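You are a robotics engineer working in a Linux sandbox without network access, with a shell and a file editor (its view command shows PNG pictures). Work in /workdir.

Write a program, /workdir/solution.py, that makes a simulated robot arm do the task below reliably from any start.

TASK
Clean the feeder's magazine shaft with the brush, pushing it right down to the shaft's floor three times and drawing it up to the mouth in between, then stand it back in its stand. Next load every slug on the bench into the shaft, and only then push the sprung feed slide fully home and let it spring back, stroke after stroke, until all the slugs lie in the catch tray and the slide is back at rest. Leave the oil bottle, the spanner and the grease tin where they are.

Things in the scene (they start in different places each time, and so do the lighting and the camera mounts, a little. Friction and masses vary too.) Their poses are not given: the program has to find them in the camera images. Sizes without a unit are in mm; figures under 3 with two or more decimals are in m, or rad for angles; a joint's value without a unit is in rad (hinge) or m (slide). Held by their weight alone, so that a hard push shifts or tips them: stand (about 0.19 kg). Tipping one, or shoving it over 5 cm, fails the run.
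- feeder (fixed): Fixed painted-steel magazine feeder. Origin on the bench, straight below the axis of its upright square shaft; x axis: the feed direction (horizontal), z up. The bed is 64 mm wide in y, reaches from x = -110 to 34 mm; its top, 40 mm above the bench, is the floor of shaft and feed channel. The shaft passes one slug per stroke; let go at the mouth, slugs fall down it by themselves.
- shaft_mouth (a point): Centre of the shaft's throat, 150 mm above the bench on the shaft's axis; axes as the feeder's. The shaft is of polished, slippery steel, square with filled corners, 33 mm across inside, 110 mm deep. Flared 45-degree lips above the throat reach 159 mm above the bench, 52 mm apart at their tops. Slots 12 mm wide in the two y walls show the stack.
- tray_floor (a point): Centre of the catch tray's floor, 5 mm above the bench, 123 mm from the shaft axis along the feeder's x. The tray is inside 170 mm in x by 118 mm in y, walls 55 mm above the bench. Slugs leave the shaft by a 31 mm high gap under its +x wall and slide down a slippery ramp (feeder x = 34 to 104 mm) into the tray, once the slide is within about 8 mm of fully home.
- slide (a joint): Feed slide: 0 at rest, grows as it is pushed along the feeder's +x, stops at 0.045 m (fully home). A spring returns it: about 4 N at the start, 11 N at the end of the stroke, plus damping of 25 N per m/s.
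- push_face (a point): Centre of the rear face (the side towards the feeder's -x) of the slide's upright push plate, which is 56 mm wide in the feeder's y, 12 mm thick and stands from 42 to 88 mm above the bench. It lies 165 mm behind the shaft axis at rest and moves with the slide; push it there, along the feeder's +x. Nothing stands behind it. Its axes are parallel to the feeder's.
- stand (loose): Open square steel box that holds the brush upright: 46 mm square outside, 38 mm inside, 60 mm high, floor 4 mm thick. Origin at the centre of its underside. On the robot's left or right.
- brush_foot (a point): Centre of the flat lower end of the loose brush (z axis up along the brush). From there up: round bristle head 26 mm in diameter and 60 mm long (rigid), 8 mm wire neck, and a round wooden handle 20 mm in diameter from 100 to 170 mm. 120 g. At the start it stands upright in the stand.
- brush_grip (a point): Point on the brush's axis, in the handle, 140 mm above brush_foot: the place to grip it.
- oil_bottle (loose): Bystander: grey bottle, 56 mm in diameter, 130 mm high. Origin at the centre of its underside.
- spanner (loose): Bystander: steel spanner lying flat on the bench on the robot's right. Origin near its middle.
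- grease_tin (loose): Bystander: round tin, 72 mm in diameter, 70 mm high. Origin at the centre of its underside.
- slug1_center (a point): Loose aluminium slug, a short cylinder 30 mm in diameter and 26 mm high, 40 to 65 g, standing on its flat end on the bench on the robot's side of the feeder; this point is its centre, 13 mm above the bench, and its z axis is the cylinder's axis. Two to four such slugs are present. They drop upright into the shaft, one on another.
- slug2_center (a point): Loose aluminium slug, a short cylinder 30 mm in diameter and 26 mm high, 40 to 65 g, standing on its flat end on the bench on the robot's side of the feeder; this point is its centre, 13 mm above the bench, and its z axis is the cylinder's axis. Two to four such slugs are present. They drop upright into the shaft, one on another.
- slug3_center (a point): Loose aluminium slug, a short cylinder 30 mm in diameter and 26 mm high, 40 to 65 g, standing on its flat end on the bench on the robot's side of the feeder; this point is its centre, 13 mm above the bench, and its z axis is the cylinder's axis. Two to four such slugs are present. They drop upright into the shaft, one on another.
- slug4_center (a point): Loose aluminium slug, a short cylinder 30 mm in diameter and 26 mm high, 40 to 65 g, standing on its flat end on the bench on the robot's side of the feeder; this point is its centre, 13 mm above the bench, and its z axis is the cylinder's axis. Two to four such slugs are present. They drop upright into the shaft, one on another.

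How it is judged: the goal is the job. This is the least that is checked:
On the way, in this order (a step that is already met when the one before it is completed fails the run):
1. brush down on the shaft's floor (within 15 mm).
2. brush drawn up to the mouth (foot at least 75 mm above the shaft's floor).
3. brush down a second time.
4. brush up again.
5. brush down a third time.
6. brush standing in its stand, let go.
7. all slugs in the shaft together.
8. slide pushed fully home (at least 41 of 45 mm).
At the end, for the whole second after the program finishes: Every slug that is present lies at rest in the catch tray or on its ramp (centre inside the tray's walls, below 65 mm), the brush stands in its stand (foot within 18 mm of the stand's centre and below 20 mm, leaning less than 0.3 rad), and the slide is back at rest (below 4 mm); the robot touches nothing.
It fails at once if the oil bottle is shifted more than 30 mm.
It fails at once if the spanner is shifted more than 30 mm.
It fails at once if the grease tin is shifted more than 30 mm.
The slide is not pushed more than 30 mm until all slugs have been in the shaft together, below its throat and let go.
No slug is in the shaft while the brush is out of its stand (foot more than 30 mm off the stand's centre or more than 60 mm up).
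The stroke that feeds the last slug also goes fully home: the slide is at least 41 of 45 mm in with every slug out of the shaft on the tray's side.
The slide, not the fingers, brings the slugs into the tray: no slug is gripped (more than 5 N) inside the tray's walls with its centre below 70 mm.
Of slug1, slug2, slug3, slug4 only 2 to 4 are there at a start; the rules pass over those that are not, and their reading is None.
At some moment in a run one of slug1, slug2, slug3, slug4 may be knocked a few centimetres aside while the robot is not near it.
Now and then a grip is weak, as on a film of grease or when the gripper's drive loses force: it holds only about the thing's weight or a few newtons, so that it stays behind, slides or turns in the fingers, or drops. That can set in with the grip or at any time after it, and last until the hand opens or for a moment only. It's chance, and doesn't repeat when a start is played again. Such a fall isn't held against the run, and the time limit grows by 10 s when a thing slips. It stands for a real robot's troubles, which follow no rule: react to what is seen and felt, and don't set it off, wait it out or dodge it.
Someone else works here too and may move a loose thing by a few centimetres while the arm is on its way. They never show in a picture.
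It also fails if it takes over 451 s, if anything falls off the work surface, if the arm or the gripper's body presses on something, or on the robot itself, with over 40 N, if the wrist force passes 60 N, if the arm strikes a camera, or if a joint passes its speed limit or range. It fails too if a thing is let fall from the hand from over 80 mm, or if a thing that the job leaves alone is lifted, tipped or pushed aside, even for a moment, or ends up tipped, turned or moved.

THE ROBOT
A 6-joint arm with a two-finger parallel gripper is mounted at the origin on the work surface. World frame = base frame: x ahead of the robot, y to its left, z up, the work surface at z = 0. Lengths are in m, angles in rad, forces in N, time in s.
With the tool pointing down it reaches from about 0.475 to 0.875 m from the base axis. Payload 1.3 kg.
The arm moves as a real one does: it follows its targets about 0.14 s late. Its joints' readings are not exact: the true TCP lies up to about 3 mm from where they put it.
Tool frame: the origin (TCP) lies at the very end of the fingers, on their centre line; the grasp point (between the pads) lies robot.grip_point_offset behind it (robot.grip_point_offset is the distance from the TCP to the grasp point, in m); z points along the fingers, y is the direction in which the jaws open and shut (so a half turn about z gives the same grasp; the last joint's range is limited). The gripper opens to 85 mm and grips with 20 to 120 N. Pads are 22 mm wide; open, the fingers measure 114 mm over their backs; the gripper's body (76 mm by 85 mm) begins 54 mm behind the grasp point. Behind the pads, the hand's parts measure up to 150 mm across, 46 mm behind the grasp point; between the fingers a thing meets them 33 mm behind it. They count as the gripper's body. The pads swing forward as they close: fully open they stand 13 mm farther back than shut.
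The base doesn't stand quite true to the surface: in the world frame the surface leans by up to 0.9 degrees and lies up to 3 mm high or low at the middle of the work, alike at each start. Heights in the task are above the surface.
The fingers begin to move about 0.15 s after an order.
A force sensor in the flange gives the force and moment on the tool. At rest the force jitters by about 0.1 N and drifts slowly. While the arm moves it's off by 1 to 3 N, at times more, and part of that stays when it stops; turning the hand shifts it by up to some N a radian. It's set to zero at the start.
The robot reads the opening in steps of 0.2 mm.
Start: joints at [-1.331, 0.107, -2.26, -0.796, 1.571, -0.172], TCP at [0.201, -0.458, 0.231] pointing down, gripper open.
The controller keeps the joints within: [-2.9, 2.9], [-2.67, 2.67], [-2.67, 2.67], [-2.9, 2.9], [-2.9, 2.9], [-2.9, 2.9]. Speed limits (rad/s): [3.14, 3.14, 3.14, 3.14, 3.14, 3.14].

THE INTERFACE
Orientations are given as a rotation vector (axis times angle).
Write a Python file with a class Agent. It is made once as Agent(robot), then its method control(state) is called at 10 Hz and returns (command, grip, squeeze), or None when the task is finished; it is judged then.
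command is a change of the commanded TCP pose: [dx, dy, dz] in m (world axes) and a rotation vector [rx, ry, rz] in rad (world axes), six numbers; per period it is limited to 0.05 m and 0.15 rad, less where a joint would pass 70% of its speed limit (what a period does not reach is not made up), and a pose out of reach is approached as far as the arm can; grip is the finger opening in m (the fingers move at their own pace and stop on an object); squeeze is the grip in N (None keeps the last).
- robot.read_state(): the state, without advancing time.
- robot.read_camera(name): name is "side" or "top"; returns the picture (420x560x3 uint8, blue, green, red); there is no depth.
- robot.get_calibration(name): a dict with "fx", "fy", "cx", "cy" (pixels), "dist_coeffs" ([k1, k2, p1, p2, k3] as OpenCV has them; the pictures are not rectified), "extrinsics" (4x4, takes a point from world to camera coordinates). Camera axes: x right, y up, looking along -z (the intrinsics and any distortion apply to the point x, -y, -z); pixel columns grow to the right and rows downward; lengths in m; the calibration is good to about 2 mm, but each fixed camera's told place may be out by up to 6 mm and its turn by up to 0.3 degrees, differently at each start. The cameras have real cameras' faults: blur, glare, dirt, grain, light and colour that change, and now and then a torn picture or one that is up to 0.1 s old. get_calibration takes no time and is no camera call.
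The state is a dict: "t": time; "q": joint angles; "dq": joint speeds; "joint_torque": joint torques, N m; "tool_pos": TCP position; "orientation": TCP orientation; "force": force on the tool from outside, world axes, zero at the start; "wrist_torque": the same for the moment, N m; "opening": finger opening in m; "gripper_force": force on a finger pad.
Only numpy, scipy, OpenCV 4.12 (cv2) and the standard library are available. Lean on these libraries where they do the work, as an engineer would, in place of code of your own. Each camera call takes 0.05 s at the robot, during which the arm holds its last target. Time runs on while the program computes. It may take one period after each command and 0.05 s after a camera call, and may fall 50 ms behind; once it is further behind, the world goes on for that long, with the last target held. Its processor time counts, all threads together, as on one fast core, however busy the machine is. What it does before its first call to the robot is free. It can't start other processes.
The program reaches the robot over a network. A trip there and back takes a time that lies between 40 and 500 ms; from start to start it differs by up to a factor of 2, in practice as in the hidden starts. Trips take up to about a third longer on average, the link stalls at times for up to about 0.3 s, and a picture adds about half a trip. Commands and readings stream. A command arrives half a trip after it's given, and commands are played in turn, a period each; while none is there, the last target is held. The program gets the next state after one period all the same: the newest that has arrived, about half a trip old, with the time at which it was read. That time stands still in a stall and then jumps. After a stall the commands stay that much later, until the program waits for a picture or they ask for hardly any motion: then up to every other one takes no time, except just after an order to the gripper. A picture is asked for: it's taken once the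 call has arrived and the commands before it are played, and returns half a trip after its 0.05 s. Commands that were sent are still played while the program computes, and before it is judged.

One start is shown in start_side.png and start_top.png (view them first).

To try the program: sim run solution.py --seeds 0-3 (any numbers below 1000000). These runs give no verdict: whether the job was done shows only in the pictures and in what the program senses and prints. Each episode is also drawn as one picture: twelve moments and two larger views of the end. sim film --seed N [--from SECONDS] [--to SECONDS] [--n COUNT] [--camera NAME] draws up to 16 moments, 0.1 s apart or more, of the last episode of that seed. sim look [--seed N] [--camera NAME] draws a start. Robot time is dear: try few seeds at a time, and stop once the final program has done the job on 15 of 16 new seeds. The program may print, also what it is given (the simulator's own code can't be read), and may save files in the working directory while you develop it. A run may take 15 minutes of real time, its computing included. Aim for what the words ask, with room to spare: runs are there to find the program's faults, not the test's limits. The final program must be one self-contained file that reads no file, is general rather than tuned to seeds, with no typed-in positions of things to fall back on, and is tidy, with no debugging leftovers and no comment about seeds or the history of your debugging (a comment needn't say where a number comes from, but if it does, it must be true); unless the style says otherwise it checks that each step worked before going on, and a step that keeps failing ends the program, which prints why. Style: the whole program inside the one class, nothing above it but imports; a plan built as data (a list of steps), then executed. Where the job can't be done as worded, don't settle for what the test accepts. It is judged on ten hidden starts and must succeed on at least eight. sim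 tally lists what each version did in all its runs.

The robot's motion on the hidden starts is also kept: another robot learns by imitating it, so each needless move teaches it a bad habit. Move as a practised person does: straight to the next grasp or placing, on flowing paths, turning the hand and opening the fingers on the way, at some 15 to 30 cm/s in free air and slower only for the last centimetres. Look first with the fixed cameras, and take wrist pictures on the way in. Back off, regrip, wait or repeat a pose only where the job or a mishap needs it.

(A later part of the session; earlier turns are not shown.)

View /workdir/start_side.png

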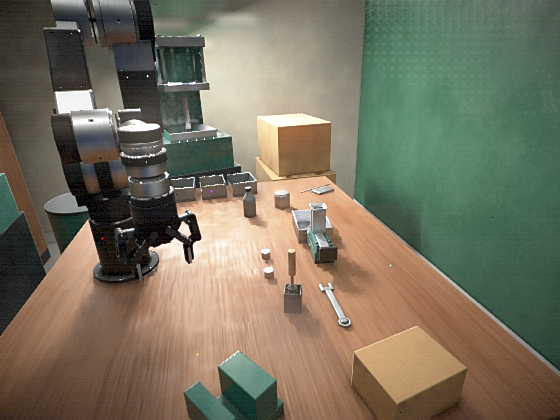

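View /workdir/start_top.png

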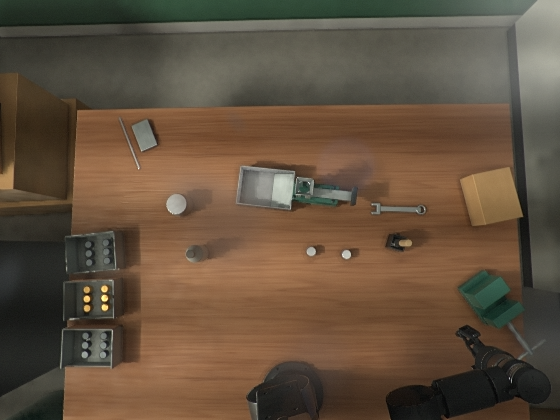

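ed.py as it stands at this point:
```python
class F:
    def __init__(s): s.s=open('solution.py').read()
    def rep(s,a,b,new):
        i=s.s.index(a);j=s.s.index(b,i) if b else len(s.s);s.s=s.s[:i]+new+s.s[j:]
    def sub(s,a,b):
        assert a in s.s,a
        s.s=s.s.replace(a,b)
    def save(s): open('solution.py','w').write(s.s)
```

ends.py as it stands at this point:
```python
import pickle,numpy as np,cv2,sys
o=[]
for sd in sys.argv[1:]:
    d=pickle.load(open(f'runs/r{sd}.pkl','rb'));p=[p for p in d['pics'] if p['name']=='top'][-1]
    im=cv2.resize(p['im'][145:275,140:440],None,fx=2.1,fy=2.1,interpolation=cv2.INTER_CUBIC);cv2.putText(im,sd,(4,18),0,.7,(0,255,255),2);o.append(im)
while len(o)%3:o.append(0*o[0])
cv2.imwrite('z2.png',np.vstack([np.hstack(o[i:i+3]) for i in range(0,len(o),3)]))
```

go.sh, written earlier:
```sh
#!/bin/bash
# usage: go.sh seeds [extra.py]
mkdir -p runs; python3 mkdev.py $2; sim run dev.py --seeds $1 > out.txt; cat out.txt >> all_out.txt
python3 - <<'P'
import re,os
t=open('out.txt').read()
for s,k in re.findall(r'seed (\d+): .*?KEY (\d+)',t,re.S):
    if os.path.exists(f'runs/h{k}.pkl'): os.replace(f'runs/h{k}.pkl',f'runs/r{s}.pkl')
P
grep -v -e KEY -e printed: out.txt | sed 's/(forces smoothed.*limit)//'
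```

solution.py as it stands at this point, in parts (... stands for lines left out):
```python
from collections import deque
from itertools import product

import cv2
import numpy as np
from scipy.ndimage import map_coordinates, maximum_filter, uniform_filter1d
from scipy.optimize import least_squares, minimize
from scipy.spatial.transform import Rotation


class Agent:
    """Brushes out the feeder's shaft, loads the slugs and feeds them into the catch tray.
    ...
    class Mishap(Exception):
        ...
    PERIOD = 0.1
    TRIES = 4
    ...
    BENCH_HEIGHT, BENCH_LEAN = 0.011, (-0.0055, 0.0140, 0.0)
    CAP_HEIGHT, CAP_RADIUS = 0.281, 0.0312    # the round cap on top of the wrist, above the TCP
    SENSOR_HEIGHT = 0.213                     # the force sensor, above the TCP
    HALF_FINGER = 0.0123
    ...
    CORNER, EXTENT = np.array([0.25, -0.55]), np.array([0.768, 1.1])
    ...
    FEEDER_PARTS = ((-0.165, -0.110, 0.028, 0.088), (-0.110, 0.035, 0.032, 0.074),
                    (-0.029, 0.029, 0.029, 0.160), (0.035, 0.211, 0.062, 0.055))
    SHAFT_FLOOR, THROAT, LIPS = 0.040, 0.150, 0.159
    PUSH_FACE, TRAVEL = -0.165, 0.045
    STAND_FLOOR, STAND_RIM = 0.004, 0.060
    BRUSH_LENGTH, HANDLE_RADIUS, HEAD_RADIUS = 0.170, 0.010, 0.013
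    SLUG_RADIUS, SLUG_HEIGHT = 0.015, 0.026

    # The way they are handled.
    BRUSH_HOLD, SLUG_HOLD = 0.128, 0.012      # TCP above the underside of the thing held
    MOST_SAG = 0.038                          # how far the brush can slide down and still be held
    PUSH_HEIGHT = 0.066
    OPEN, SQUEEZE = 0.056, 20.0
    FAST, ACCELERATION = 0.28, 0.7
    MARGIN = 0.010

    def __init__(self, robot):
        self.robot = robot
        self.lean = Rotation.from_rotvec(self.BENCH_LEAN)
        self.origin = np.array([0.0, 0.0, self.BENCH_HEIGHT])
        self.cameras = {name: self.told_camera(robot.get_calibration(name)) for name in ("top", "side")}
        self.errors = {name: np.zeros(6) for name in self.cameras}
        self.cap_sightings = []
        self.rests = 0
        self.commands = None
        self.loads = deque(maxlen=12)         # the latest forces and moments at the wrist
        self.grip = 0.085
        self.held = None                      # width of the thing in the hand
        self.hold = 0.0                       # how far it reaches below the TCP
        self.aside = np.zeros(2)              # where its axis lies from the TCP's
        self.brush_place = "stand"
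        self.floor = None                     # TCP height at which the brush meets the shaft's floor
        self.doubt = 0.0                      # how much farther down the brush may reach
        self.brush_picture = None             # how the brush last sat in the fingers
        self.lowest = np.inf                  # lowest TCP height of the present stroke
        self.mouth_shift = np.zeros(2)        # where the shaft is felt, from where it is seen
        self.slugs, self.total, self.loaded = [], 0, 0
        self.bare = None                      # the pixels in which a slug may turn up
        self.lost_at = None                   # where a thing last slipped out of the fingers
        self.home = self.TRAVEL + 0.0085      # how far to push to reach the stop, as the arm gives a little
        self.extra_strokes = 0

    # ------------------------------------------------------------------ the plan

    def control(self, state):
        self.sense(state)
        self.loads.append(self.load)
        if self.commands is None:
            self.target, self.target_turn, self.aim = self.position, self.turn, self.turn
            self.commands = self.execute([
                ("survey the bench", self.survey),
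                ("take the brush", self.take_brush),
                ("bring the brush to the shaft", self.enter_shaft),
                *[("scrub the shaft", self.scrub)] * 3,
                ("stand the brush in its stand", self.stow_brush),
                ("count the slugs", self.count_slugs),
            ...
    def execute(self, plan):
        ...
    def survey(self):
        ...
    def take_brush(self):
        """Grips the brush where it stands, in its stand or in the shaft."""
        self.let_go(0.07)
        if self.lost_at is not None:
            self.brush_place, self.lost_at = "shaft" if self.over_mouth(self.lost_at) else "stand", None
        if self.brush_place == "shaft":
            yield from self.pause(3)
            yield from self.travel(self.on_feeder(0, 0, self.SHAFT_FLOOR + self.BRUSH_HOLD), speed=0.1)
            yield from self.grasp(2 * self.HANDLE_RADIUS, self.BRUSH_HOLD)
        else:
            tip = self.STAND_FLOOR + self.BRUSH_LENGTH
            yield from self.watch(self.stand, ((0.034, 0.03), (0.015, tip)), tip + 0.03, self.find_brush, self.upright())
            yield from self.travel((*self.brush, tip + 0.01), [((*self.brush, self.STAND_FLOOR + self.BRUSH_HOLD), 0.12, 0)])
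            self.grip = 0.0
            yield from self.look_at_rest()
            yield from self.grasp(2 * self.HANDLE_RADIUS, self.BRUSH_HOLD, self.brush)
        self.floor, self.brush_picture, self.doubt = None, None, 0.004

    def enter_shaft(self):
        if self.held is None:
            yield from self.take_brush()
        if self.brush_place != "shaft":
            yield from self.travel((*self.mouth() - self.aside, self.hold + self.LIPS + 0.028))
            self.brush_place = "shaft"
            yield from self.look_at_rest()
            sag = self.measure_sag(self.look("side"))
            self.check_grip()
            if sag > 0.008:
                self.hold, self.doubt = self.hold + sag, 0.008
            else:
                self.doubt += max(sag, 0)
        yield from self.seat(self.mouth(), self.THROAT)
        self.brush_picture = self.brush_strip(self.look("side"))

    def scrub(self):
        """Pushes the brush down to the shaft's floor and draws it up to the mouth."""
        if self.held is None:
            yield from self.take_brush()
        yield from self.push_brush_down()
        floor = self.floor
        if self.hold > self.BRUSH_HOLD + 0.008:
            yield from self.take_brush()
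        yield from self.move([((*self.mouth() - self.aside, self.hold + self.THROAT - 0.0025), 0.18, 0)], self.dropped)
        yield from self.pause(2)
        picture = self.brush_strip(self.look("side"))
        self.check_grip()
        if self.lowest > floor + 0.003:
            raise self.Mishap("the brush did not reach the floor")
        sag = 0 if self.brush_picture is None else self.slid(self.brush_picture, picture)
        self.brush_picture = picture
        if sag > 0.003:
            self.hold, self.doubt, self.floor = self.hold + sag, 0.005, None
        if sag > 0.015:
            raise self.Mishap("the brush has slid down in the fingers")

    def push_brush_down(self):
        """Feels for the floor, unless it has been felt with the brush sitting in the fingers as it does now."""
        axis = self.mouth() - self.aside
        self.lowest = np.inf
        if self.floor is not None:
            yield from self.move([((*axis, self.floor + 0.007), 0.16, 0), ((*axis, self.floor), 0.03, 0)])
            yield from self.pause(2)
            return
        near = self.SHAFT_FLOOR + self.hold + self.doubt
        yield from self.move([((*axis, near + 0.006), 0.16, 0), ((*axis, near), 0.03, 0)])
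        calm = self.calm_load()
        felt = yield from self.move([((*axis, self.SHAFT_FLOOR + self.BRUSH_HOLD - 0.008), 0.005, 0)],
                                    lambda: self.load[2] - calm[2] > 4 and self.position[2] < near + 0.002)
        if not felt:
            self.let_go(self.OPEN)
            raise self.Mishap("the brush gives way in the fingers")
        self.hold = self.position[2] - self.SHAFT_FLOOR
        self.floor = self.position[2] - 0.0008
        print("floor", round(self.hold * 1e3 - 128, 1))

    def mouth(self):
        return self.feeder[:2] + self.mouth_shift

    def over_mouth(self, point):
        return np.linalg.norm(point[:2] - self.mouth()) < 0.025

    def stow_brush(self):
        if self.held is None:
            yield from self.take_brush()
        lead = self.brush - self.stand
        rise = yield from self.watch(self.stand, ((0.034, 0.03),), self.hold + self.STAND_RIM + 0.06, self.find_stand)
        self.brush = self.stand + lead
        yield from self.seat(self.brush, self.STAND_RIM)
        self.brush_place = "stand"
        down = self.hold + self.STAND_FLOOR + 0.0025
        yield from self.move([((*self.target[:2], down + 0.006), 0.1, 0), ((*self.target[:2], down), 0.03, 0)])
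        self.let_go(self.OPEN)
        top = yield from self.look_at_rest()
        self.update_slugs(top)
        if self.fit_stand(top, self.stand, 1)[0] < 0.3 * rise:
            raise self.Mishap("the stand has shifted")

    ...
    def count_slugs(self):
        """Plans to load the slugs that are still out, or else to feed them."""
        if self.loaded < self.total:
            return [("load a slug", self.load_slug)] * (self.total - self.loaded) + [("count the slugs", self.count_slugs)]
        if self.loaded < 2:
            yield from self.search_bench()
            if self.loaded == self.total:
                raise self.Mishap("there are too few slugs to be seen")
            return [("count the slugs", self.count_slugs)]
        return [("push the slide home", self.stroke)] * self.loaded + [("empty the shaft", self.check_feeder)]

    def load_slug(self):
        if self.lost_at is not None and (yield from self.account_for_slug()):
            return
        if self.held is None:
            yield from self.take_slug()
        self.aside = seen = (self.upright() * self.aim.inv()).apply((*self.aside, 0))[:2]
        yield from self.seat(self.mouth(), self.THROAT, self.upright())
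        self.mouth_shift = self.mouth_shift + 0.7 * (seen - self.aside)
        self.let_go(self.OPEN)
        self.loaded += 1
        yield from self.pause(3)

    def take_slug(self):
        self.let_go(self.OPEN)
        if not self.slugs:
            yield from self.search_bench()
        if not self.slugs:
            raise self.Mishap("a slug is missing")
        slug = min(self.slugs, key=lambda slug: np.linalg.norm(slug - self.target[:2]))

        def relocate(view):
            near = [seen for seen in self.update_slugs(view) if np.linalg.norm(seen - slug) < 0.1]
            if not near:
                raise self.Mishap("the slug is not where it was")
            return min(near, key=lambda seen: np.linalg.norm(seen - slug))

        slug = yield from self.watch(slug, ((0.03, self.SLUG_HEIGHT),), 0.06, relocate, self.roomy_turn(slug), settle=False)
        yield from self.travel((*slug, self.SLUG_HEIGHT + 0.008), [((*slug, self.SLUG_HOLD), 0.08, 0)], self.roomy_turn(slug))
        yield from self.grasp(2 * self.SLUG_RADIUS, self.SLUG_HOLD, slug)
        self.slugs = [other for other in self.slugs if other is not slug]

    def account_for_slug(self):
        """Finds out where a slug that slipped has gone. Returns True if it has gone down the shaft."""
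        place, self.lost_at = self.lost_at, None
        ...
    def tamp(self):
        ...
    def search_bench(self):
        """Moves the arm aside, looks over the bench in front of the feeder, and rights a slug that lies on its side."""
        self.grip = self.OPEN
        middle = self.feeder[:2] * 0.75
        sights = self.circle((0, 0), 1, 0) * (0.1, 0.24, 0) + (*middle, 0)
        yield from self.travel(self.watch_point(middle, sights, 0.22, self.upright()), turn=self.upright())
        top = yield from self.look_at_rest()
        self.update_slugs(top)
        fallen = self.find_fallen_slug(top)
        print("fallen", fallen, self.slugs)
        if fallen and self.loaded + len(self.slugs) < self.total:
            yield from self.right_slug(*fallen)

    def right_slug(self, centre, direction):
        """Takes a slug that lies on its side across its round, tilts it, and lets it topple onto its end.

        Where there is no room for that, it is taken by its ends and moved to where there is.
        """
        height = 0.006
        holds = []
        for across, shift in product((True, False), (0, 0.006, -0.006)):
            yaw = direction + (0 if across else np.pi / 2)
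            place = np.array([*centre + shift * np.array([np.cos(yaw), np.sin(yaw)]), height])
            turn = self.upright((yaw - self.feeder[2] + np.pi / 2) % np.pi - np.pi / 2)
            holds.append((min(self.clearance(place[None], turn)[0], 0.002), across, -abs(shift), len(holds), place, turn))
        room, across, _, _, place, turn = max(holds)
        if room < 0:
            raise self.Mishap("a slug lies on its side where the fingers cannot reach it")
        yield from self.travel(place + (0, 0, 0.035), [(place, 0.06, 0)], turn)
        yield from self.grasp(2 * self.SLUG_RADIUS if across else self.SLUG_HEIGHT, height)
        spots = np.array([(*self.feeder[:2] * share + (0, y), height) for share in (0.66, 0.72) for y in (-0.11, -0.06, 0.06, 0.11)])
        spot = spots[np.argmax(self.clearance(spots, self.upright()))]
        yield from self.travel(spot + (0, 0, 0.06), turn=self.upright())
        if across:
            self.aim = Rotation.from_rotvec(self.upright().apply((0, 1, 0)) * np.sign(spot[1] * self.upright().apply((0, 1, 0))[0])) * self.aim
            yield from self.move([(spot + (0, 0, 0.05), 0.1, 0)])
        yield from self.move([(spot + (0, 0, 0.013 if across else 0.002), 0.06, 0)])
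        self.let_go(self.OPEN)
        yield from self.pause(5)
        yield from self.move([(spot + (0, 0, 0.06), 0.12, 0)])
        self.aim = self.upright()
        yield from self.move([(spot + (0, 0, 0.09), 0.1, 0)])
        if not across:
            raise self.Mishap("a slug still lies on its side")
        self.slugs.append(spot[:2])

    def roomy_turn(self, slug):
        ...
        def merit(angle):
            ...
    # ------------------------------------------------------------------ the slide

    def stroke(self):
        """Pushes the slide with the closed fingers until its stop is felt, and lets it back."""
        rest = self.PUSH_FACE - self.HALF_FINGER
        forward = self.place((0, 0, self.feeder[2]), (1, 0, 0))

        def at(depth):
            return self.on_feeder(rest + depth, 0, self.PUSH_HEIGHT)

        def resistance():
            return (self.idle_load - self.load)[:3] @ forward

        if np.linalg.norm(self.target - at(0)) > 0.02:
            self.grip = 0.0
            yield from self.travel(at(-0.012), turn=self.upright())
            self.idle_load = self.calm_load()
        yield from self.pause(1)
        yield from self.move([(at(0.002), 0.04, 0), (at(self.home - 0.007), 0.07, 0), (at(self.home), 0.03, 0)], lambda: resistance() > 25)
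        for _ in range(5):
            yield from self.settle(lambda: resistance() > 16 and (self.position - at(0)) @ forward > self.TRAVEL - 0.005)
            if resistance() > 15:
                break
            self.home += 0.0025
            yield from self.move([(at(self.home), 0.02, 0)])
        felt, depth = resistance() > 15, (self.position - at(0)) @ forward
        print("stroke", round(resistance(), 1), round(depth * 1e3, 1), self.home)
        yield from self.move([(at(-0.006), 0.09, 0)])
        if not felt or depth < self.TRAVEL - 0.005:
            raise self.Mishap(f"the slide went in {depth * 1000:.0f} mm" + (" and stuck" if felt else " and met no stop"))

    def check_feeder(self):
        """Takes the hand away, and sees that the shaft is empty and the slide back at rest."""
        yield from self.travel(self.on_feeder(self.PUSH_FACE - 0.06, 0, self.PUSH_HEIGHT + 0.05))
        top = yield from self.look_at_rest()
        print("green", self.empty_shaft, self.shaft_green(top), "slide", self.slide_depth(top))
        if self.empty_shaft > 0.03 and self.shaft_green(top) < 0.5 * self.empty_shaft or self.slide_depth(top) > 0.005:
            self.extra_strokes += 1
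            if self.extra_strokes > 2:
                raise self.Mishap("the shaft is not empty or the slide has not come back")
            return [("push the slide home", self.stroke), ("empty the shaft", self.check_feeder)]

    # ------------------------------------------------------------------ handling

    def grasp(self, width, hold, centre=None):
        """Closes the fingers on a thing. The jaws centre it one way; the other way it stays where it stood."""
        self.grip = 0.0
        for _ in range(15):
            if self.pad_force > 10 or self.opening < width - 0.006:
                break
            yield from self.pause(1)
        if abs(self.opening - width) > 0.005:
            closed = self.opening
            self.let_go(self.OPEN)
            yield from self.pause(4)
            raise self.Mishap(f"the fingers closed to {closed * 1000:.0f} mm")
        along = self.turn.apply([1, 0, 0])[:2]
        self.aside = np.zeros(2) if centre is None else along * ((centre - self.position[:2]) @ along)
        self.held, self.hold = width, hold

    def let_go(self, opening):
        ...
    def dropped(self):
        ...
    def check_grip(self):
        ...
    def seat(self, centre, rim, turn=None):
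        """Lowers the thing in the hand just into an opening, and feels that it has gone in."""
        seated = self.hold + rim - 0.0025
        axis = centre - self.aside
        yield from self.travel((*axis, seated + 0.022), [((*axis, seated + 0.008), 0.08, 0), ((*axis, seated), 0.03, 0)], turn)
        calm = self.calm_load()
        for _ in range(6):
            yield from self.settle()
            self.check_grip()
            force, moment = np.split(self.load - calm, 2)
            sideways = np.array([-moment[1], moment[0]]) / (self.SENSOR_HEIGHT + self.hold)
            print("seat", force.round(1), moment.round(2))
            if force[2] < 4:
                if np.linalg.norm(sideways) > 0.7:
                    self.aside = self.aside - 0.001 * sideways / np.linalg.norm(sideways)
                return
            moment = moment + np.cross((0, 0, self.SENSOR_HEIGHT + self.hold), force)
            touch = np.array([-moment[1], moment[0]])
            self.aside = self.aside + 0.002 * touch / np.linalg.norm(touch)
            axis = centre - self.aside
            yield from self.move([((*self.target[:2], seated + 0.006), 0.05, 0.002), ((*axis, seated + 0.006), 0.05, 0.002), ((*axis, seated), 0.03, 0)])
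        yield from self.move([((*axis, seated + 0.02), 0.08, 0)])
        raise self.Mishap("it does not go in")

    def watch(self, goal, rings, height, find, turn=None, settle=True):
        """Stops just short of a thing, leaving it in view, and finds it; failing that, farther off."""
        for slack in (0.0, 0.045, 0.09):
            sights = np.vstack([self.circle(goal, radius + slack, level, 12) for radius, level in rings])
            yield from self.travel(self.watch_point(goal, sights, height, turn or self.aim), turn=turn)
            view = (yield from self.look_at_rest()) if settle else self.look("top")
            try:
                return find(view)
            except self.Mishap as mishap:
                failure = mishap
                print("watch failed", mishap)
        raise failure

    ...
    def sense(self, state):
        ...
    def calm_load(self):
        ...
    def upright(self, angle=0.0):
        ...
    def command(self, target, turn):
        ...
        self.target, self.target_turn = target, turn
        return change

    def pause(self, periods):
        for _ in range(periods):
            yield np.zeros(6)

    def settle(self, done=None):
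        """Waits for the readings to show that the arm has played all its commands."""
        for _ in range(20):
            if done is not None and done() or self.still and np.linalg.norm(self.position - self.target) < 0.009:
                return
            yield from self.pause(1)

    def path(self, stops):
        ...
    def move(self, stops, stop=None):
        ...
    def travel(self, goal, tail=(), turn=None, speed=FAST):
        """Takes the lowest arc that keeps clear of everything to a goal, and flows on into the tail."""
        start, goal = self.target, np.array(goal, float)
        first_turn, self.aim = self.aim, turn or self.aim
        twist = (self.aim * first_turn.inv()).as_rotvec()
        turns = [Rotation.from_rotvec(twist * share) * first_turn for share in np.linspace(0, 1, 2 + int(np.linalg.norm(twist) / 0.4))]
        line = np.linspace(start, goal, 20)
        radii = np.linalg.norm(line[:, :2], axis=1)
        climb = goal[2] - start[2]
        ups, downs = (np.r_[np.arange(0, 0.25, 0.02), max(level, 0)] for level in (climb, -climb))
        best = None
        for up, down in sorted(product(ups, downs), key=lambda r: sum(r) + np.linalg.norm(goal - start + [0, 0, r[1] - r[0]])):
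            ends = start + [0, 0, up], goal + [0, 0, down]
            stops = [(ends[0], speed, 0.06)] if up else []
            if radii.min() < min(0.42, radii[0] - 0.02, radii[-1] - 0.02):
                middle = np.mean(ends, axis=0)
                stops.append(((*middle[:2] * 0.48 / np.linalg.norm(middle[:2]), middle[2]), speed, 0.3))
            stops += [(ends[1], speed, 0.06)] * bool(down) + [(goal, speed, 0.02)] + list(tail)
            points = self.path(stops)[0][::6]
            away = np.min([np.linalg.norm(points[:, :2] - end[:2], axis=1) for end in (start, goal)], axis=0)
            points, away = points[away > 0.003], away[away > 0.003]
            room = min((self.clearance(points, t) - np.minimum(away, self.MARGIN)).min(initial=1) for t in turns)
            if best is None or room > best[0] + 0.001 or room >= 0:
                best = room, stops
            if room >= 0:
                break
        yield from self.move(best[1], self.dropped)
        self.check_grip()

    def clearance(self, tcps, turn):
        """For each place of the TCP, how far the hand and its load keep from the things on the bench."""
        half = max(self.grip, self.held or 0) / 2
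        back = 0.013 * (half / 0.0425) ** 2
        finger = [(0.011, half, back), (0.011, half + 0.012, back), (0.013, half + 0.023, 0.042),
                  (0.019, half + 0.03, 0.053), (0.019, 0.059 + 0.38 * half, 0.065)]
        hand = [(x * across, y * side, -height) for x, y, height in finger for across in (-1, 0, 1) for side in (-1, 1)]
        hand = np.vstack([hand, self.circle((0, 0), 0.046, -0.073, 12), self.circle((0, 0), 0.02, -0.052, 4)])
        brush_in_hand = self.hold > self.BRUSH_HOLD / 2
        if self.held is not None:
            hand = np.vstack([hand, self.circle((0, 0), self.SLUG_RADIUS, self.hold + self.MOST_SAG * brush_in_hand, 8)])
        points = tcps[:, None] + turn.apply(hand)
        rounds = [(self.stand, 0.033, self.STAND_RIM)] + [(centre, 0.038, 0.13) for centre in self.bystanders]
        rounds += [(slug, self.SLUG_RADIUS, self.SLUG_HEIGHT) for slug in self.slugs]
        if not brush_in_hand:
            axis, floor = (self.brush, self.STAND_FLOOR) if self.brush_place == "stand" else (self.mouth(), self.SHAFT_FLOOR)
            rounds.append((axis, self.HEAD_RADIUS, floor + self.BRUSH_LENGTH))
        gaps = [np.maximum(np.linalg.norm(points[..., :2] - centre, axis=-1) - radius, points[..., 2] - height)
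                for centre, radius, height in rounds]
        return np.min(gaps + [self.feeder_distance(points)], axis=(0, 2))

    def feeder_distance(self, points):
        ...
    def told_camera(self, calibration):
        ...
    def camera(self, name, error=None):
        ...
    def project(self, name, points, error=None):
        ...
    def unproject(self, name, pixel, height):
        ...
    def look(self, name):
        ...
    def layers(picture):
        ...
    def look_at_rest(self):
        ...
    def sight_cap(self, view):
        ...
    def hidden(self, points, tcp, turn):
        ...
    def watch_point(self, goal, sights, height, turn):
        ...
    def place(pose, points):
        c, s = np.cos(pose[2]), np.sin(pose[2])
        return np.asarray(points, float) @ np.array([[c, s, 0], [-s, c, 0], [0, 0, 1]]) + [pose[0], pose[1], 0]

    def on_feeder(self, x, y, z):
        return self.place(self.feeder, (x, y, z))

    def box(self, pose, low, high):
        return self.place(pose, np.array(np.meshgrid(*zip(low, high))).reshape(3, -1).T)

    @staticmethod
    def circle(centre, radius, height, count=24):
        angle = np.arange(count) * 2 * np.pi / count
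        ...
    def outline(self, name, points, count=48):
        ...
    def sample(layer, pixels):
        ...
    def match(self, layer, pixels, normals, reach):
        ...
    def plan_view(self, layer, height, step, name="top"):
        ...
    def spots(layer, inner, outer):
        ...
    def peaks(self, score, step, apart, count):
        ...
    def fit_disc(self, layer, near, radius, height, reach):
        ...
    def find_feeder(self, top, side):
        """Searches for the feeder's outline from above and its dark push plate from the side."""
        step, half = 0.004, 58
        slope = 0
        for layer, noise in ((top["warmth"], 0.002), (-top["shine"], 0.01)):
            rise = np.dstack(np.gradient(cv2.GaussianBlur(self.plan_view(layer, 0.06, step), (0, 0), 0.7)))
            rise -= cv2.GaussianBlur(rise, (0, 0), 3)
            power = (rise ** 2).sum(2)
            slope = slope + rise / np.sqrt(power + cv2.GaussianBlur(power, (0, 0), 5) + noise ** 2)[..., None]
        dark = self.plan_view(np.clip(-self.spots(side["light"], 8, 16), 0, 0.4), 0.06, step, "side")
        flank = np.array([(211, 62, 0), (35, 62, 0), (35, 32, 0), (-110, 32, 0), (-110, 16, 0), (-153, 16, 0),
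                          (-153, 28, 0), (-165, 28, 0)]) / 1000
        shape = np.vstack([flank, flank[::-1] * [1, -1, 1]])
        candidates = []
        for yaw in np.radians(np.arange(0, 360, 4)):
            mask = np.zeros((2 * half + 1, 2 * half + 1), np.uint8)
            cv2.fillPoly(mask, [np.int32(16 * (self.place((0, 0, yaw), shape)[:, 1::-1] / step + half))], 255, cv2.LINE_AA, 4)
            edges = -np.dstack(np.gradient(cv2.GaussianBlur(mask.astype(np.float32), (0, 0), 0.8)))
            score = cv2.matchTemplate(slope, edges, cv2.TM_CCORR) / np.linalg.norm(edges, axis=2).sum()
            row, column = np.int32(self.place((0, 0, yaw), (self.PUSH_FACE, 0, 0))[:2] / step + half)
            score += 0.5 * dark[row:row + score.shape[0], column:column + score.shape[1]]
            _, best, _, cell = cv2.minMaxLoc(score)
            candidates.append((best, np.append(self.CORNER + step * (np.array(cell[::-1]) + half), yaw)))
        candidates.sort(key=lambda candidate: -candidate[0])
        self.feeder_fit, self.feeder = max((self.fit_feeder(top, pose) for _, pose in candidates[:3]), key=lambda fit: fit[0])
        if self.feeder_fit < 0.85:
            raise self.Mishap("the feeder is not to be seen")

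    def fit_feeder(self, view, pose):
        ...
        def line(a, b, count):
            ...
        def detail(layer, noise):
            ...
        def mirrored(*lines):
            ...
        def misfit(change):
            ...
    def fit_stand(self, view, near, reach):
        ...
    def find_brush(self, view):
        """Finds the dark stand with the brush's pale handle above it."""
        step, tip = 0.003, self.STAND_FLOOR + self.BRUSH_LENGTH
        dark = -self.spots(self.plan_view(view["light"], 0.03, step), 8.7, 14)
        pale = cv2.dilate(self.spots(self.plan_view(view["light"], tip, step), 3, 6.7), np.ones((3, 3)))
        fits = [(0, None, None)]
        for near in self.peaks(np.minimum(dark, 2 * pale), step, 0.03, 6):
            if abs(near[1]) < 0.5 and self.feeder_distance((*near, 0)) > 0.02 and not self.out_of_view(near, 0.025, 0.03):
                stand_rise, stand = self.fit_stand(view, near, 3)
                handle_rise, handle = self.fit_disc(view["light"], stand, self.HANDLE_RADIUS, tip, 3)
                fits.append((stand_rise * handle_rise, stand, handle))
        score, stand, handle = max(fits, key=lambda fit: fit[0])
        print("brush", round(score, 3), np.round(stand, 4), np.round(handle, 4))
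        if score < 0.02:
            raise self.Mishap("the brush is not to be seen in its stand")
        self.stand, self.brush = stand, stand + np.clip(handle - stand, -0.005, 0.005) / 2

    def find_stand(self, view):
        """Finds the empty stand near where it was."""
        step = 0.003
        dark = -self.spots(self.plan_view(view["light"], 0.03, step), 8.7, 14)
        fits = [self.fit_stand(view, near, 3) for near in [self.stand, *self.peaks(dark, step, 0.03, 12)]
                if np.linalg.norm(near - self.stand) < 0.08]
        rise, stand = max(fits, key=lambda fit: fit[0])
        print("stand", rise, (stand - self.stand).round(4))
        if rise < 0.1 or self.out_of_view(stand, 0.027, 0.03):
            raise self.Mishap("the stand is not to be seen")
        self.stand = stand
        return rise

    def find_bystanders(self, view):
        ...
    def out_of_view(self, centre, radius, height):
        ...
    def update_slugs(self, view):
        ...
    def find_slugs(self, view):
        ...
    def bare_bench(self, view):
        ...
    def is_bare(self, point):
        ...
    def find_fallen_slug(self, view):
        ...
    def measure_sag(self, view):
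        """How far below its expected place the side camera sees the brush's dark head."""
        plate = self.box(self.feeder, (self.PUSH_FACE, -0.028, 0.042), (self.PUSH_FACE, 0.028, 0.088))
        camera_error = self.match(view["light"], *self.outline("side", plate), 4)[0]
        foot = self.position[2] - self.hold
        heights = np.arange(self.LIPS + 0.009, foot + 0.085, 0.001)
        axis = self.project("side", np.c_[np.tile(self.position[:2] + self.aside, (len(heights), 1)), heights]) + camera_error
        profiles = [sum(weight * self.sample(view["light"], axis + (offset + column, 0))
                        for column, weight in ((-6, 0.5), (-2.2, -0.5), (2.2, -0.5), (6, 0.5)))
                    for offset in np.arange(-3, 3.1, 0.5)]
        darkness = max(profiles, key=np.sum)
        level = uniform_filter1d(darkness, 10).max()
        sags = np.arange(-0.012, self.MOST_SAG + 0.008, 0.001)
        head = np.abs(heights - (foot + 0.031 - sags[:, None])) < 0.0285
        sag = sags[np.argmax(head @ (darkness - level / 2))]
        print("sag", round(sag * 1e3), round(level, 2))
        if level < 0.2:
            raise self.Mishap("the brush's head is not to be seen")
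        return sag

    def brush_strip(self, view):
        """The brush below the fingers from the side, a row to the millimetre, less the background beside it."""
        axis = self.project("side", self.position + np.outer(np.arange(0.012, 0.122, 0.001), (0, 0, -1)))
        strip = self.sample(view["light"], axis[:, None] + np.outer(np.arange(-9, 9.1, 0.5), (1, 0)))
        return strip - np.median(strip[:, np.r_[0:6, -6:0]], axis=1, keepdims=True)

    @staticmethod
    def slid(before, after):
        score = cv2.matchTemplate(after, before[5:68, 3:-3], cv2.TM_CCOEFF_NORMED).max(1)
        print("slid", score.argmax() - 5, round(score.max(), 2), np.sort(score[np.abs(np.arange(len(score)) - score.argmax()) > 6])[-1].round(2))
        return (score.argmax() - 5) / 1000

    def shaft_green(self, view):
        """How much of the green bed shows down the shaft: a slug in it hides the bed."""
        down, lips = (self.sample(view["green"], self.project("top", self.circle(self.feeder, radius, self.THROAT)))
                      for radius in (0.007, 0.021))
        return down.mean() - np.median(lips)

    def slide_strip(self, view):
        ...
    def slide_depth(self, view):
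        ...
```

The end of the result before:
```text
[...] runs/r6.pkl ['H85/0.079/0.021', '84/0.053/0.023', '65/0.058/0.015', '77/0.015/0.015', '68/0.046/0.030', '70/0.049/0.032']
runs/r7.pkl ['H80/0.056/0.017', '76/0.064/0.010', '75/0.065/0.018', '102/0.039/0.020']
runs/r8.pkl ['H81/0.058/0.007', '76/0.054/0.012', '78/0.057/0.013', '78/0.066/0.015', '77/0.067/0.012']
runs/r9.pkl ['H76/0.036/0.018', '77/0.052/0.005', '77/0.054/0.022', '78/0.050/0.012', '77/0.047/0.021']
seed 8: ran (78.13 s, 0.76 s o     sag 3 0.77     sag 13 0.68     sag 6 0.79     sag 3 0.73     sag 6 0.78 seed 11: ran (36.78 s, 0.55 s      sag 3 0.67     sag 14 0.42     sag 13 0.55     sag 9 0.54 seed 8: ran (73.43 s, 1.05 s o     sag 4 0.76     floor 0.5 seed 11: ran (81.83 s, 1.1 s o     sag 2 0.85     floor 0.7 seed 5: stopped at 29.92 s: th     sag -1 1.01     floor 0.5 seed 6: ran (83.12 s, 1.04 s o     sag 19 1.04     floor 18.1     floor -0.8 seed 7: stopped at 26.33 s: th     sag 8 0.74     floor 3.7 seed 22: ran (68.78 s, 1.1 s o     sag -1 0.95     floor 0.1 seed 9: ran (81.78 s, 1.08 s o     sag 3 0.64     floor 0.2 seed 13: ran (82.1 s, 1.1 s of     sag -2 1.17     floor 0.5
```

```bash
cd /workdir && cp solution.py v2.py && cat > e.py <<'E'
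from ed import F
f=F()
f.sub("from scipy.ndimage import map_coordinates, maximum_filter, uniform_filter1d","from scipy.ndimage import gaussian_filter1d, map_coordinates, maximum_filter, minimum_filter1d, uniform_filter1d")
f.sub("TRIES = 4","TRIES = 5")
f.sub("    PUSH_HEIGHT = 0.066\n","    FREE_FALL = 0.070                         # the farthest a slug is let fall without rubbing on the shaft's wall\n    PUSH_HEIGHT = 0.066\n")
f.rep("        self.cap_sightings = []","    # ------------------------------------------------------------------ the plan",'''        self.cap_sightings = []
        self.rests = 0

        self.commands = None
        self.target = self.target_turn = None     # the commanded pose
        self.aim = None                           # the turn that the hand takes on with its next move
        self.grip = 0.085
        self.loads = deque(maxlen=12)             # the latest forces and moments at the wrist
        self.held = None                          # width of the thing in the hand
        self.hold = 0.0                           # how far it reaches below the TCP
        self.aside = np.zeros(2)                  # where its axis lies from the TCP's
        self.lost_at = None                       # where a thing last slipped out of the fingers

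        self.feeder = None                        # x, y and yaw
        self.mouth_shift = np.zeros(2)            # where the shaft is felt, from where it is seen
        self.empty_shaft = self.slide_at_rest = None
        self.bystanders = []

        self.stand = self.brush = None            # x and y, the brush's as it stands in the stand
        self.brush_place = "stand"
        self.floor = None                         # TCP height at which the brush meets the shaft's floor
        self.doubt = 0.0                          # how much farther down the brush may reach
        self.head_depth = None                    # how far below the TCP the top of its head was last seen
        self.head_length = 0.060                  # from there to its foot
        self.lowest = np.inf                      # lowest TCP height since the brush last started down

        self.slugs, self.total, self.loaded = [], 0, 0
        self.bare = None                          # the pixels in which a slug may turn up

        self.home = self.TRAVEL + 0.0085          # how far to push to reach the stop, as the arm gives a little
        self.idle_load = None                     # what the wrist reads behind the slide
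        self.extra_strokes = 0

''')
f.rep("        if self.lost_at is not None:\n            self.brush_place","    def enter_shaft",'''        if self.lost_at is not None:
            self.brush_place = "shaft" if self.over_mouth(self.lost_at) else "stand"
            self.lost_at = None
        if self.brush_place == "shaft":
            yield from self.wait_until(lambda: self.opening > self.OPEN - 0.01)
            yield from self.travel((*self.mouth(), self.SHAFT_FLOOR + self.BRUSH_HOLD), speed=0.1)
            yield from self.grasp(2 * self.HANDLE_RADIUS, self.BRUSH_HOLD)
        else:
            tip = self.STAND_FLOOR + self.BRUSH_LENGTH
            sights = (0.034, 0.03), (0.015, tip)
            yield from self.watch(self.stand, sights, tip + 0.03, self.find_brush, self.upright())
            handle = (*self.brush, self.STAND_FLOOR + self.BRUSH_HOLD)
            yield from self.travel((*self.brush, tip + 0.01), [(handle, 0.12, 0)])
            self.grip = 0.0
            yield from self.look_at_rest()
            yield from self.grasp(2 * self.HANDLE_RADIUS, self.BRUSH_HOLD, self.brush)
        self.floor, self.head_depth, self.doubt = None, None, 0.004

''')
f.sub('''    def enter_shaft(self):
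''','''    def enter_shaft(self):
        """Carries the brush over the mouth, sees how far down it reaches, and starts it into the throat."""
''')
f.sub('''self.brush_picture = self.brush_strip(self.look("side"))

''','''self.head_depth = self.measure_head(self.look("side"))

''')
f.rep('''        yield from self.move([((*self.mouth() - self.aside, self.hold + self.THROAT - 0.0025)''',"    def push_brush_down",'''        up = (*self.mouth() - self.aside, self.hold + self.THROAT - self.SEAT)
        yield from self.move([(up, 0.18, 0)], self.dropped)
        yield from self.pause(2)
        self.head_depth = self.measure_head(self.look("side"))
        self.check_grip()
        sag = self.head_depth + self.head_length - self.hold
        if sag > 0.0035:
            self.hold, self.doubt, self.floor = self.hold + sag, 0.006, None
        if sag > 0.015:
            raise self.Mishap("the brush has slid down in the fingers")
        if self.lowest > floor + 0.003:
            raise self.Mishap("the brush did not reach the floor")

''')
f.sub('''        print("floor", round(self.hold * 1e3 - 128, 1))
''','''        if self.head_depth is not None:
            self.head_length = self.hold - self.head_depth
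''')
f.sub("    FREE_FALL =","    SEAT = 0.0025                             # how far a thing is started into an opening\n    FREE_FALL =")
f.sub("seated = self.hold + rim - 0.0025","seated = self.hold + rim - self.SEAT")
f.sub('''    def stow_brush(self):
''','''    def stow_brush(self):
        """Lowers the brush into its stand and lets it go."""
''')
f.sub('''            return [("load a slug", self.load_slug)] * (self.total - self.loaded) + [("count the slugs", self.count_slugs)]
''','''            return [("load a slug", self.load_slug)] * (self.total - self.loaded) + [count]
''')
f.sub('''feed them."""
''','''feed them."""
        count = "count the slugs", self.count_slugs
''')
f.sub('''            return [("count the slugs", self.count_slugs)]
''','''            return [count]
''')
f.sub('''    def load_slug(self):
''','''    def load_slug(self):
        """Takes the nearest slug, starts it into the throat and lets it go."""
''')
f.sub('''        yield from self.seat(self.mouth(), self.THROAT, self.upright())
        self.mouth_shift = self.mouth_shift + 0.7 * (seen - self.aside)
''','''        calm = yield from self.seat(self.mouth(), self.THROAT, self.upright())
        self.mouth_shift = self.mouth_shift + 0.7 * (seen - self.aside)
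        if self.THROAT - self.SHAFT_FLOOR - self.loaded * self.SLUG_HEIGHT > self.FREE_FALL:
            yield from self.lean_on_wall(calm)
''')
f.sub('''    def take_slug(self):
''','''    def lean_on_wall(self, calm):
        """Rests the slug against a wall of the throat, so that it rubs its way down instead of falling freely."""
        def pressure():
            return -self.side_force(calm) @ self.forward()[:2]

        if abs(pressure()) < 1.0:
            yield from self.move([(self.target + 0.0042 * self.forward(), 0.0035, 0)], lambda: pressure() > 1.0)

    def take_slug(self):
''')
f.sub('''        slug = yield from self.watch(slug, ((0.03, self.SLUG_HEIGHT),), 0.06, relocate, self.roomy_turn(slug), settle=False)
        yield from self.travel((*slug, self.SLUG_HEIGHT + 0.008), [((*slug, self.SLUG_HOLD), 0.08, 0)], self.roomy_turn(slug))
''','''        sights = ((0.03, self.SLUG_HEIGHT),)
        slug = yield from self.watch(slug, sights, 0.06, relocate, self.roomy_turn(slug), settle=False)
        descent = [((*slug, self.SLUG_HOLD), 0.08, 0)]
        yield from self.travel((*slug, self.SLUG_HEIGHT + 0.008), descent, self.roomy_turn(slug))
''')
f.sub('''        print("fallen", fallen, self.slugs)
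''','')
f.sub('''            holds.append((min(self.clearance(place[None], turn)[0], 0.002), across, -abs(shift), len(holds), place, turn))
        room, across, _, _, place, turn = max(holds)
''','''            holds.append((min(self.clearance(place[None], turn)[0], 0.002), across, -abs(shift), place, turn))
        room, across, _, place, turn = max(holds, key=lambda hold: hold[:3])
''')
f.sub('''        spots = np.array([(*self.feeder[:2] * share + (0, y), height) for share in (0.66, 0.72) for y in (-0.11, -0.06, 0.06, 0.11)])
''','''        spots = np.array([(*self.feeder[:2] * share + (0, y), height)
                          for share in (0.66, 0.72) for y in (-0.11, -0.06, 0.06, 0.11)])
''')
f.sub('''            self.aim = Rotation.from_rotvec(self.upright().apply((0, 1, 0)) * np.sign(spot[1] * self.upright().apply((0, 1, 0))[0])) * self.aim
''','''            jaws = self.upright().apply((0, 1, 0))
            self.aim = Rotation.from_rotvec(jaws * np.sign(spot[1] * jaws[0])) * self.aim
''')
f.rep("        rest = self.PUSH_FACE - self.HALF_FINGER","    # ------------------------------------------------------------------ handling",'''        def at(depth):
            return self.on_feeder(self.PUSH_FACE - self.HALF_FINGER + depth, 0, self.PUSH_HEIGHT)

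        def reached():
            return (self.position - at(0)) @ self.forward()

        def resistance():
            return (self.idle_load - self.load)[:3] @ self.forward()

        if np.linalg.norm(self.target - at(0)) > 0.02:
            self.grip = 0.0
            yield from self.travel(at(-0.012), turn=self.upright())
            self.idle_load = self.calm_load()
        yield from self.pause(1)
        yield from self.move([(at(0.002), 0.04, 0), (at(self.home - 0.007), 0.07, 0), (at(self.home), 0.03, 0)],
                             lambda: resistance() > 25)
        for _ in range(5):
            yield from self.wait_until(lambda: self.arrived() or resistance() > 16 and reached() > self.TRAVEL - 0.005)
            if resistance() > 15:
                break
            self.home += 0.0025
            yield from self.move([(at(self.home), 0.02, 0)])
        felt, depth = resistance() > 15, reached()
        yield from self.move([(at(-0.006), 0.09, 0)])
        if not felt or depth < self.TRAVEL - 0.005:
            raise self.Mishap(f"the slide went in {depth * 1000:.0f} mm and " + ("stuck" if felt else "met no stop"))

    def check_feeder(self):
        """Takes the hand away, and sees that the shaft is empty and the slide back at rest."""
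        yield from self.travel(self.on_feeder(self.PUSH_FACE - 0.06, 0, self.PUSH_HEIGHT + 0.05))
        top = yield from self.look_at_rest()
        filled = self.empty_shaft > 0.03 and self.shaft_green(top) < 0.5 * self.empty_shaft
        if filled or self.slide_depth(top) > 0.005:
            self.extra_strokes += 1
            if self.extra_strokes > 2:
                raise self.Mishap("the shaft is not empty" if filled else "the slide has not come back")
            return [("push the slide home", self.stroke), ("empty the shaft", self.check_feeder)]

''')
f.sub('''        for _ in range(15):
            if self.pad_force > 10 or self.opening < width - 0.006:
                break
            yield from self.pause(1)
''','''        yield from self.wait_until(lambda: self.pad_force > 10 or self.opening < width - 0.006)
''')
f.rep('''        """Lowers the thing in the hand just into an opening''',"    def watch(",'''        """Lowers the thing in the hand just into an opening, and feels that it has gone in.

        Where it lands on the rim it is tried again, away from the place of the touch.
        Returns what the wrist read before any touch.
        """
        def at(height):
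            return (*centre - self.aside, self.hold + rim - self.SEAT + height)

        yield from self.travel(at(0.022), [(at(0.008), 0.08, 0), (at(0), 0.03, 0)], turn)
        calm = self.calm_load()
        for _ in range(6):
            yield from self.wait_until(self.arrived)
            self.check_grip()
            force, moment = np.split(self.load - calm, 2)
            if force[2] < 4:
                sideways = self.side_force(calm)
                if np.linalg.norm(sideways) > 0.7:
                    self.aside = self.aside - 0.001 * sideways / np.linalg.norm(sideways)
                return calm
            moment = moment + np.cross((0, 0, self.SENSOR_HEIGHT + self.hold), force)
            touch = np.array([-moment[1], moment[0]])
            lifted = at(0.006)
            self.aside = self.aside + 0.002 * touch / np.linalg.norm(touch)
            yield from self.move([(lifted, 0.05, 0.002), (at(0.006), 0.05, 0.002), (at(0), 0.03, 0)])
        yield from self.move([(at(0.02), 0.08, 0)])
        raise self.Mishap("it does not go in")

    def side_force(self, calm):
        """The level force on the foot of the thing in the hand, from the moment at the wrist."""
        moment = (self.load - calm)[3:]
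        return np.array([-moment[1], moment[0]]) / (self.SENSOR_HEIGHT + self.hold)

''')
f.sub('''                print("watch failed", mishap)
''','')
f.rep("    def settle(self","    def path(",'''    def wait_until(self, condition):
        """Holds still until the readings, which come late, meet a condition, for two seconds at most."""
        for _ in range(20):
            if condition():
                return
            yield from self.pause(1)

    def arrived(self):
        return self.still and np.linalg.norm(self.position - self.target) < 0.009

''')
f.sub('''        turns = [Rotation.from_rotvec(twist * share) * first_turn for share in np.linspace(0, 1, 2 + int(np.linalg.norm(twist) / 0.4))]
        line = np.linspace(start, goal, 20)
        radii = np.linalg.norm(line[:, :2], axis=1)
''','''        turns = [Rotation.from_rotvec(twist * share) * first_turn
                 for share in np.linspace(0, 1, 2 + int(np.linalg.norm(twist) / 0.4))]
        radii = np.linalg.norm(np.linspace(start, goal, 20)[:, :2], axis=1)
''')
f.sub('''        for up, down in sorted(product(ups, downs), key=lambda r: sum(r) + np.linalg.norm(goal - start + [0, 0, r[1] - r[0]])):
''','''        for up, down in sorted(product(ups, downs),
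                               key=lambda arc: sum(arc) + np.linalg.norm(goal - start + [0, 0, arc[1] - arc[0]])):
''')
f.sub('''    def box(self, pose''','''    def forward(self):
        """The feed direction."""
        return self.place((0, 0, self.feeder[2]), (1, 0, 0))

    def box(self, pose''')
f.sub('''        self.feeder_fit, self.feeder = max((self.fit_feeder(top, pose) for _, pose in candidates[:3]), key=lambda fit: fit[0])
        if self.feeder_fit < 0.85:''','''        score, self.feeder = max((self.fit_feeder(top, pose) for _, pose in candidates[:3]), key=lambda fit: fit[0])
        if score < 0.85:''')
f.sub('''        print("brush", round(score, 3), np.round(stand, 4), np.round(handle, 4))
''','')
f.sub('''        print("stand", rise, (stand - self.stand).round(4))
''','')
f.sub('''        print("sag", round(sag * 1e3), round(level, 2))
''','')
f.rep("    def brush_strip","    def shaft_green",'''    def measure_head(self, view):
        """How far below the TCP the side camera sees the brush's thin neck give way to its broad, dark head."""
        depths = np.arange(0.04, 0.135, 0.001)
        axis = self.project("side", self.position + np.outer(depths, (0, 0, -1)))
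        strip = self.sample(view["light"], axis[:, None] + np.outer(np.arange(-9, 9.1, 0.5), (1, 0)))
        background = np.median(strip[:, np.r_[0:6, -6:0]], axis=1, keepdims=True)
        broad = minimum_filter1d(np.maximum(background - strip, 0), 7, axis=1).max(1)
        return depths[gaussian_filter1d(broad, 4, order=1).argmax()]

''')
f.save()
E
python3 e.py && grep -n "print(\|settle" solution.py; awk 'length>120{print FILENAME":"NR": "length}' solution.py; python3 -m pyflakes solution.py
```

```text
119:                    print(f"{self.time:.1f} s, {name}: {mishap}.")
121:                print(f"Giving up: could not {name} in {self.TRIES} tries.")
123:        print(f"Done after {self.time:.1f} s: shaft brushed, {self.loaded} slugs fed into the tray.")
293:        slug = yield from self.watch(slug, sights, 0.06, relocate, self.roomy_turn(slug), settle=False)
476:    def watch(self, goal, rings, height, find, turn=None, settle=True):
481:            view = (yield from self.look_at_rest()) if settle else self.look("top")
solution.py:614: 121
solution.py:619: 125
solution.py:634: 124
solution.py:683: 127
solution.py:703: 121
solution.py:704: 123
solution.py:712: 131
solution.py:731: 127
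solution.py:829: 126
solution.py:856: 136
solution.py:859: 126
solution.py:886: 122
solution.py:930: 125
solution.py:932: 124
solution.py:939: 133
solution.py:952: 121
solution.py:965: 133
solution.py:976: 126
```

```bash
cd /workdir && cat > e.py <<'E'
from ed import F
f=F()
f.sub("self.floor = self.position[2] - 0.0008","self.floor, self.doubt = self.position[2] - 0.0008, 0.0")
f.sub("down = self.hold + self.STAND_FLOOR + 0.0025","down = self.hold + self.doubt + self.STAND_FLOOR + 0.0025")
f.sub("settle=False","at_rest=False");f.sub("settle=True","at_rest=True");f.sub("if settle else","if at_rest else")
f.sub('''        hand = [(x * across, y * side, -height) for x, y, height in finger for across in (-1, 0, 1) for side in (-1, 1)]
''','''        hand = [(x * across, y * side, -height) for x, y, height in finger for across in (-1, 0, 1) for side in (-1, 1)]
''')
f.save()
E
python3 e.py; awk 'length>120{print NR": "$0}' solution.py
```

```bash
cd /workdir && ./go.sh 5,7,6 x_inj.py; sim tally | tail -2; python3 ends.py 5 7 6
```

```text
614:             hand = np.vstack([hand, self.circle((0, 0), self.SLUG_RADIUS, self.hold + self.MOST_SAG * brush_in_hand, 8)])
619:             axis, floor = (self.brush, self.STAND_FLOOR) if self.brush_place == "stand" else (self.mouth(), self.SHAFT_FLOOR)
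634:         matrix = np.array([[calibration["fx"], 0, calibration["cx"]], [0, calibration["fy"], calibration["cy"]], [0, 0, 1]])
683:             self.target_turn = Rotation.from_rotvec(gain * (self.turn * self.target_turn.inv()).as_rotvec()) * self.target_turn
703:             lambda x: np.r_[x, ((self.project("top", caps, x * spread) - seen) / noise[:, None]).ravel()], np.zeros(6)).x
704:         axis, ahead, self.stand, self.brush = (self.unproject("top", pixel, mark[2]) for pixel, mark in zip(pixels, marks))
712:                ((-0.21, 0, 0.235), (-0.21, -0.12, 0.235), 0.06), ((-0.21, -0.1, 0.235), (0.18 - reach, -0.1, 0.7 - tcp[2]), 0.055)]
731:         cost = np.linalg.norm(places[:, :2] - self.target[:2], axis=1) + 1.7 * np.linalg.norm(places - (*goal, height), axis=1)
829:             cv2.fillPoly(mask, [np.int32(16 * (self.place((0, 0, yaw), shape)[:, 1::-1] / step + half))], 255, cv2.LINE_AA, 4)
856:         plate_in, plate_out = (mirrored(line((-165 - d, 3, 88), (-165 - d, 24, 88), 5), line((-163, 28 + d, 84), (-155, 28 + d, 84), 4))
859:         parts = [(rim, blue, 1), (bar_in, blue, 0.5), (bar_out, blue, -0.5), (plate_in, light, -0.5), (plate_out, light, 0.5)]
886:             if abs(near[1]) < 0.5 and self.feeder_distance((*near, 0)) > 0.02 and not self.out_of_view(near, 0.025, 0.03):
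930:         for near in self.peaks(self.spots(self.plan_view(view["shine"], self.SLUG_HEIGHT, step), 4.3, 8.3), step, 0.012, 40):
932:             rings = self.project("top", [self.circle(centre, radius, self.SLUG_HEIGHT) for radius in (0.002, 0.008, 0.022)])
939:                     and self.feeder_distance((*centre, 0)) > 0.01 and all(np.linalg.norm(centre - other) > 0.02 for other in slugs)):
952:         return self.bare is not None and self.sample(self.bare, self.project("top", [(*point, self.SLUG_RADIUS)]))[0] > 0
965:                 patch = self.sample(view["blue"], self.project("top", np.dstack([spot[0] + x, spot[1] + y, np.full_like(x, 0.028)])))
976:         axis = self.project("side", np.c_[np.tile(self.position[:2] + self.aside, (len(heights), 1)), heights]) + camera_error
```

```text
seed 5: ran (75.67 s, 1.08 s of it while the program computed)
  peaks : {'wrist_N': 16.57, 'joint_speed': 0.39}; upsets: ['slug3 knocked at 60.3 s']
    {'lift', 'slide1', 'stay'}
    INJECT stay 5.7
    7.1 s, bring the brush to the shaft: it has slipped out of the fingers.
    INJECT slide1 20.0
    INJECT lift 45.3
    46.5 s, load a slug: it has slipped out of the fingers.
    Done after 74.2 s: shaft brushed, 2 slugs fed into the tray.
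seed 7: ran (88.73 s, 1.01 s of it while the program computed)
  peaks : {'wrist_N': 36.1, 'joint_speed': 0.41}; upsets: ['slug2 knocked at 30.2 s']
    {'mouth', 'slide2'}
    INJECT slide2 19.7
    23.6 s, scrub the shaft: the brush has slid down in the fingers.
    INJECT mouth 45.4
    46.5 s, load a slug: it has slipped out of the fingers.
    Done after 87.3 s: shaft brushed, 4 slugs fed into the tray.
seed 6: stopped at 77.36 s: the force at the wrist passed 60 N (77.36 s, 1.1 s of it while the program computed)
  peaks : {'wrist_N': 60.17, 'joint_speed': 0.39}; upsets: ['slug1 knocked at 19.8 s']
    {'high', 'lose', 'mid'}
    INJECT high 5.9
    INJECT lose 24.5
    25.9 s, scrub the shaft: it has slipped out of the fingers.
    INJECT mid 47.1
    48.1 s, load a slug: it has slipped out of the fingers.
seed 5 drawn, picture: /workdir/pics/film_78_5.png
seed 6 drawn, picture: /workdir/pics/film_78_6.png
seed 7 drawn, picture: /workdir/pics/film_78_7.png
3 run
version 23, dev.py: 3 runs, on seeds 5-7; peak wrist force 60 N, highest fall 101 mm, largest shift of a thing to be left alone 0 mm
The program as it stands hasn't run.
```

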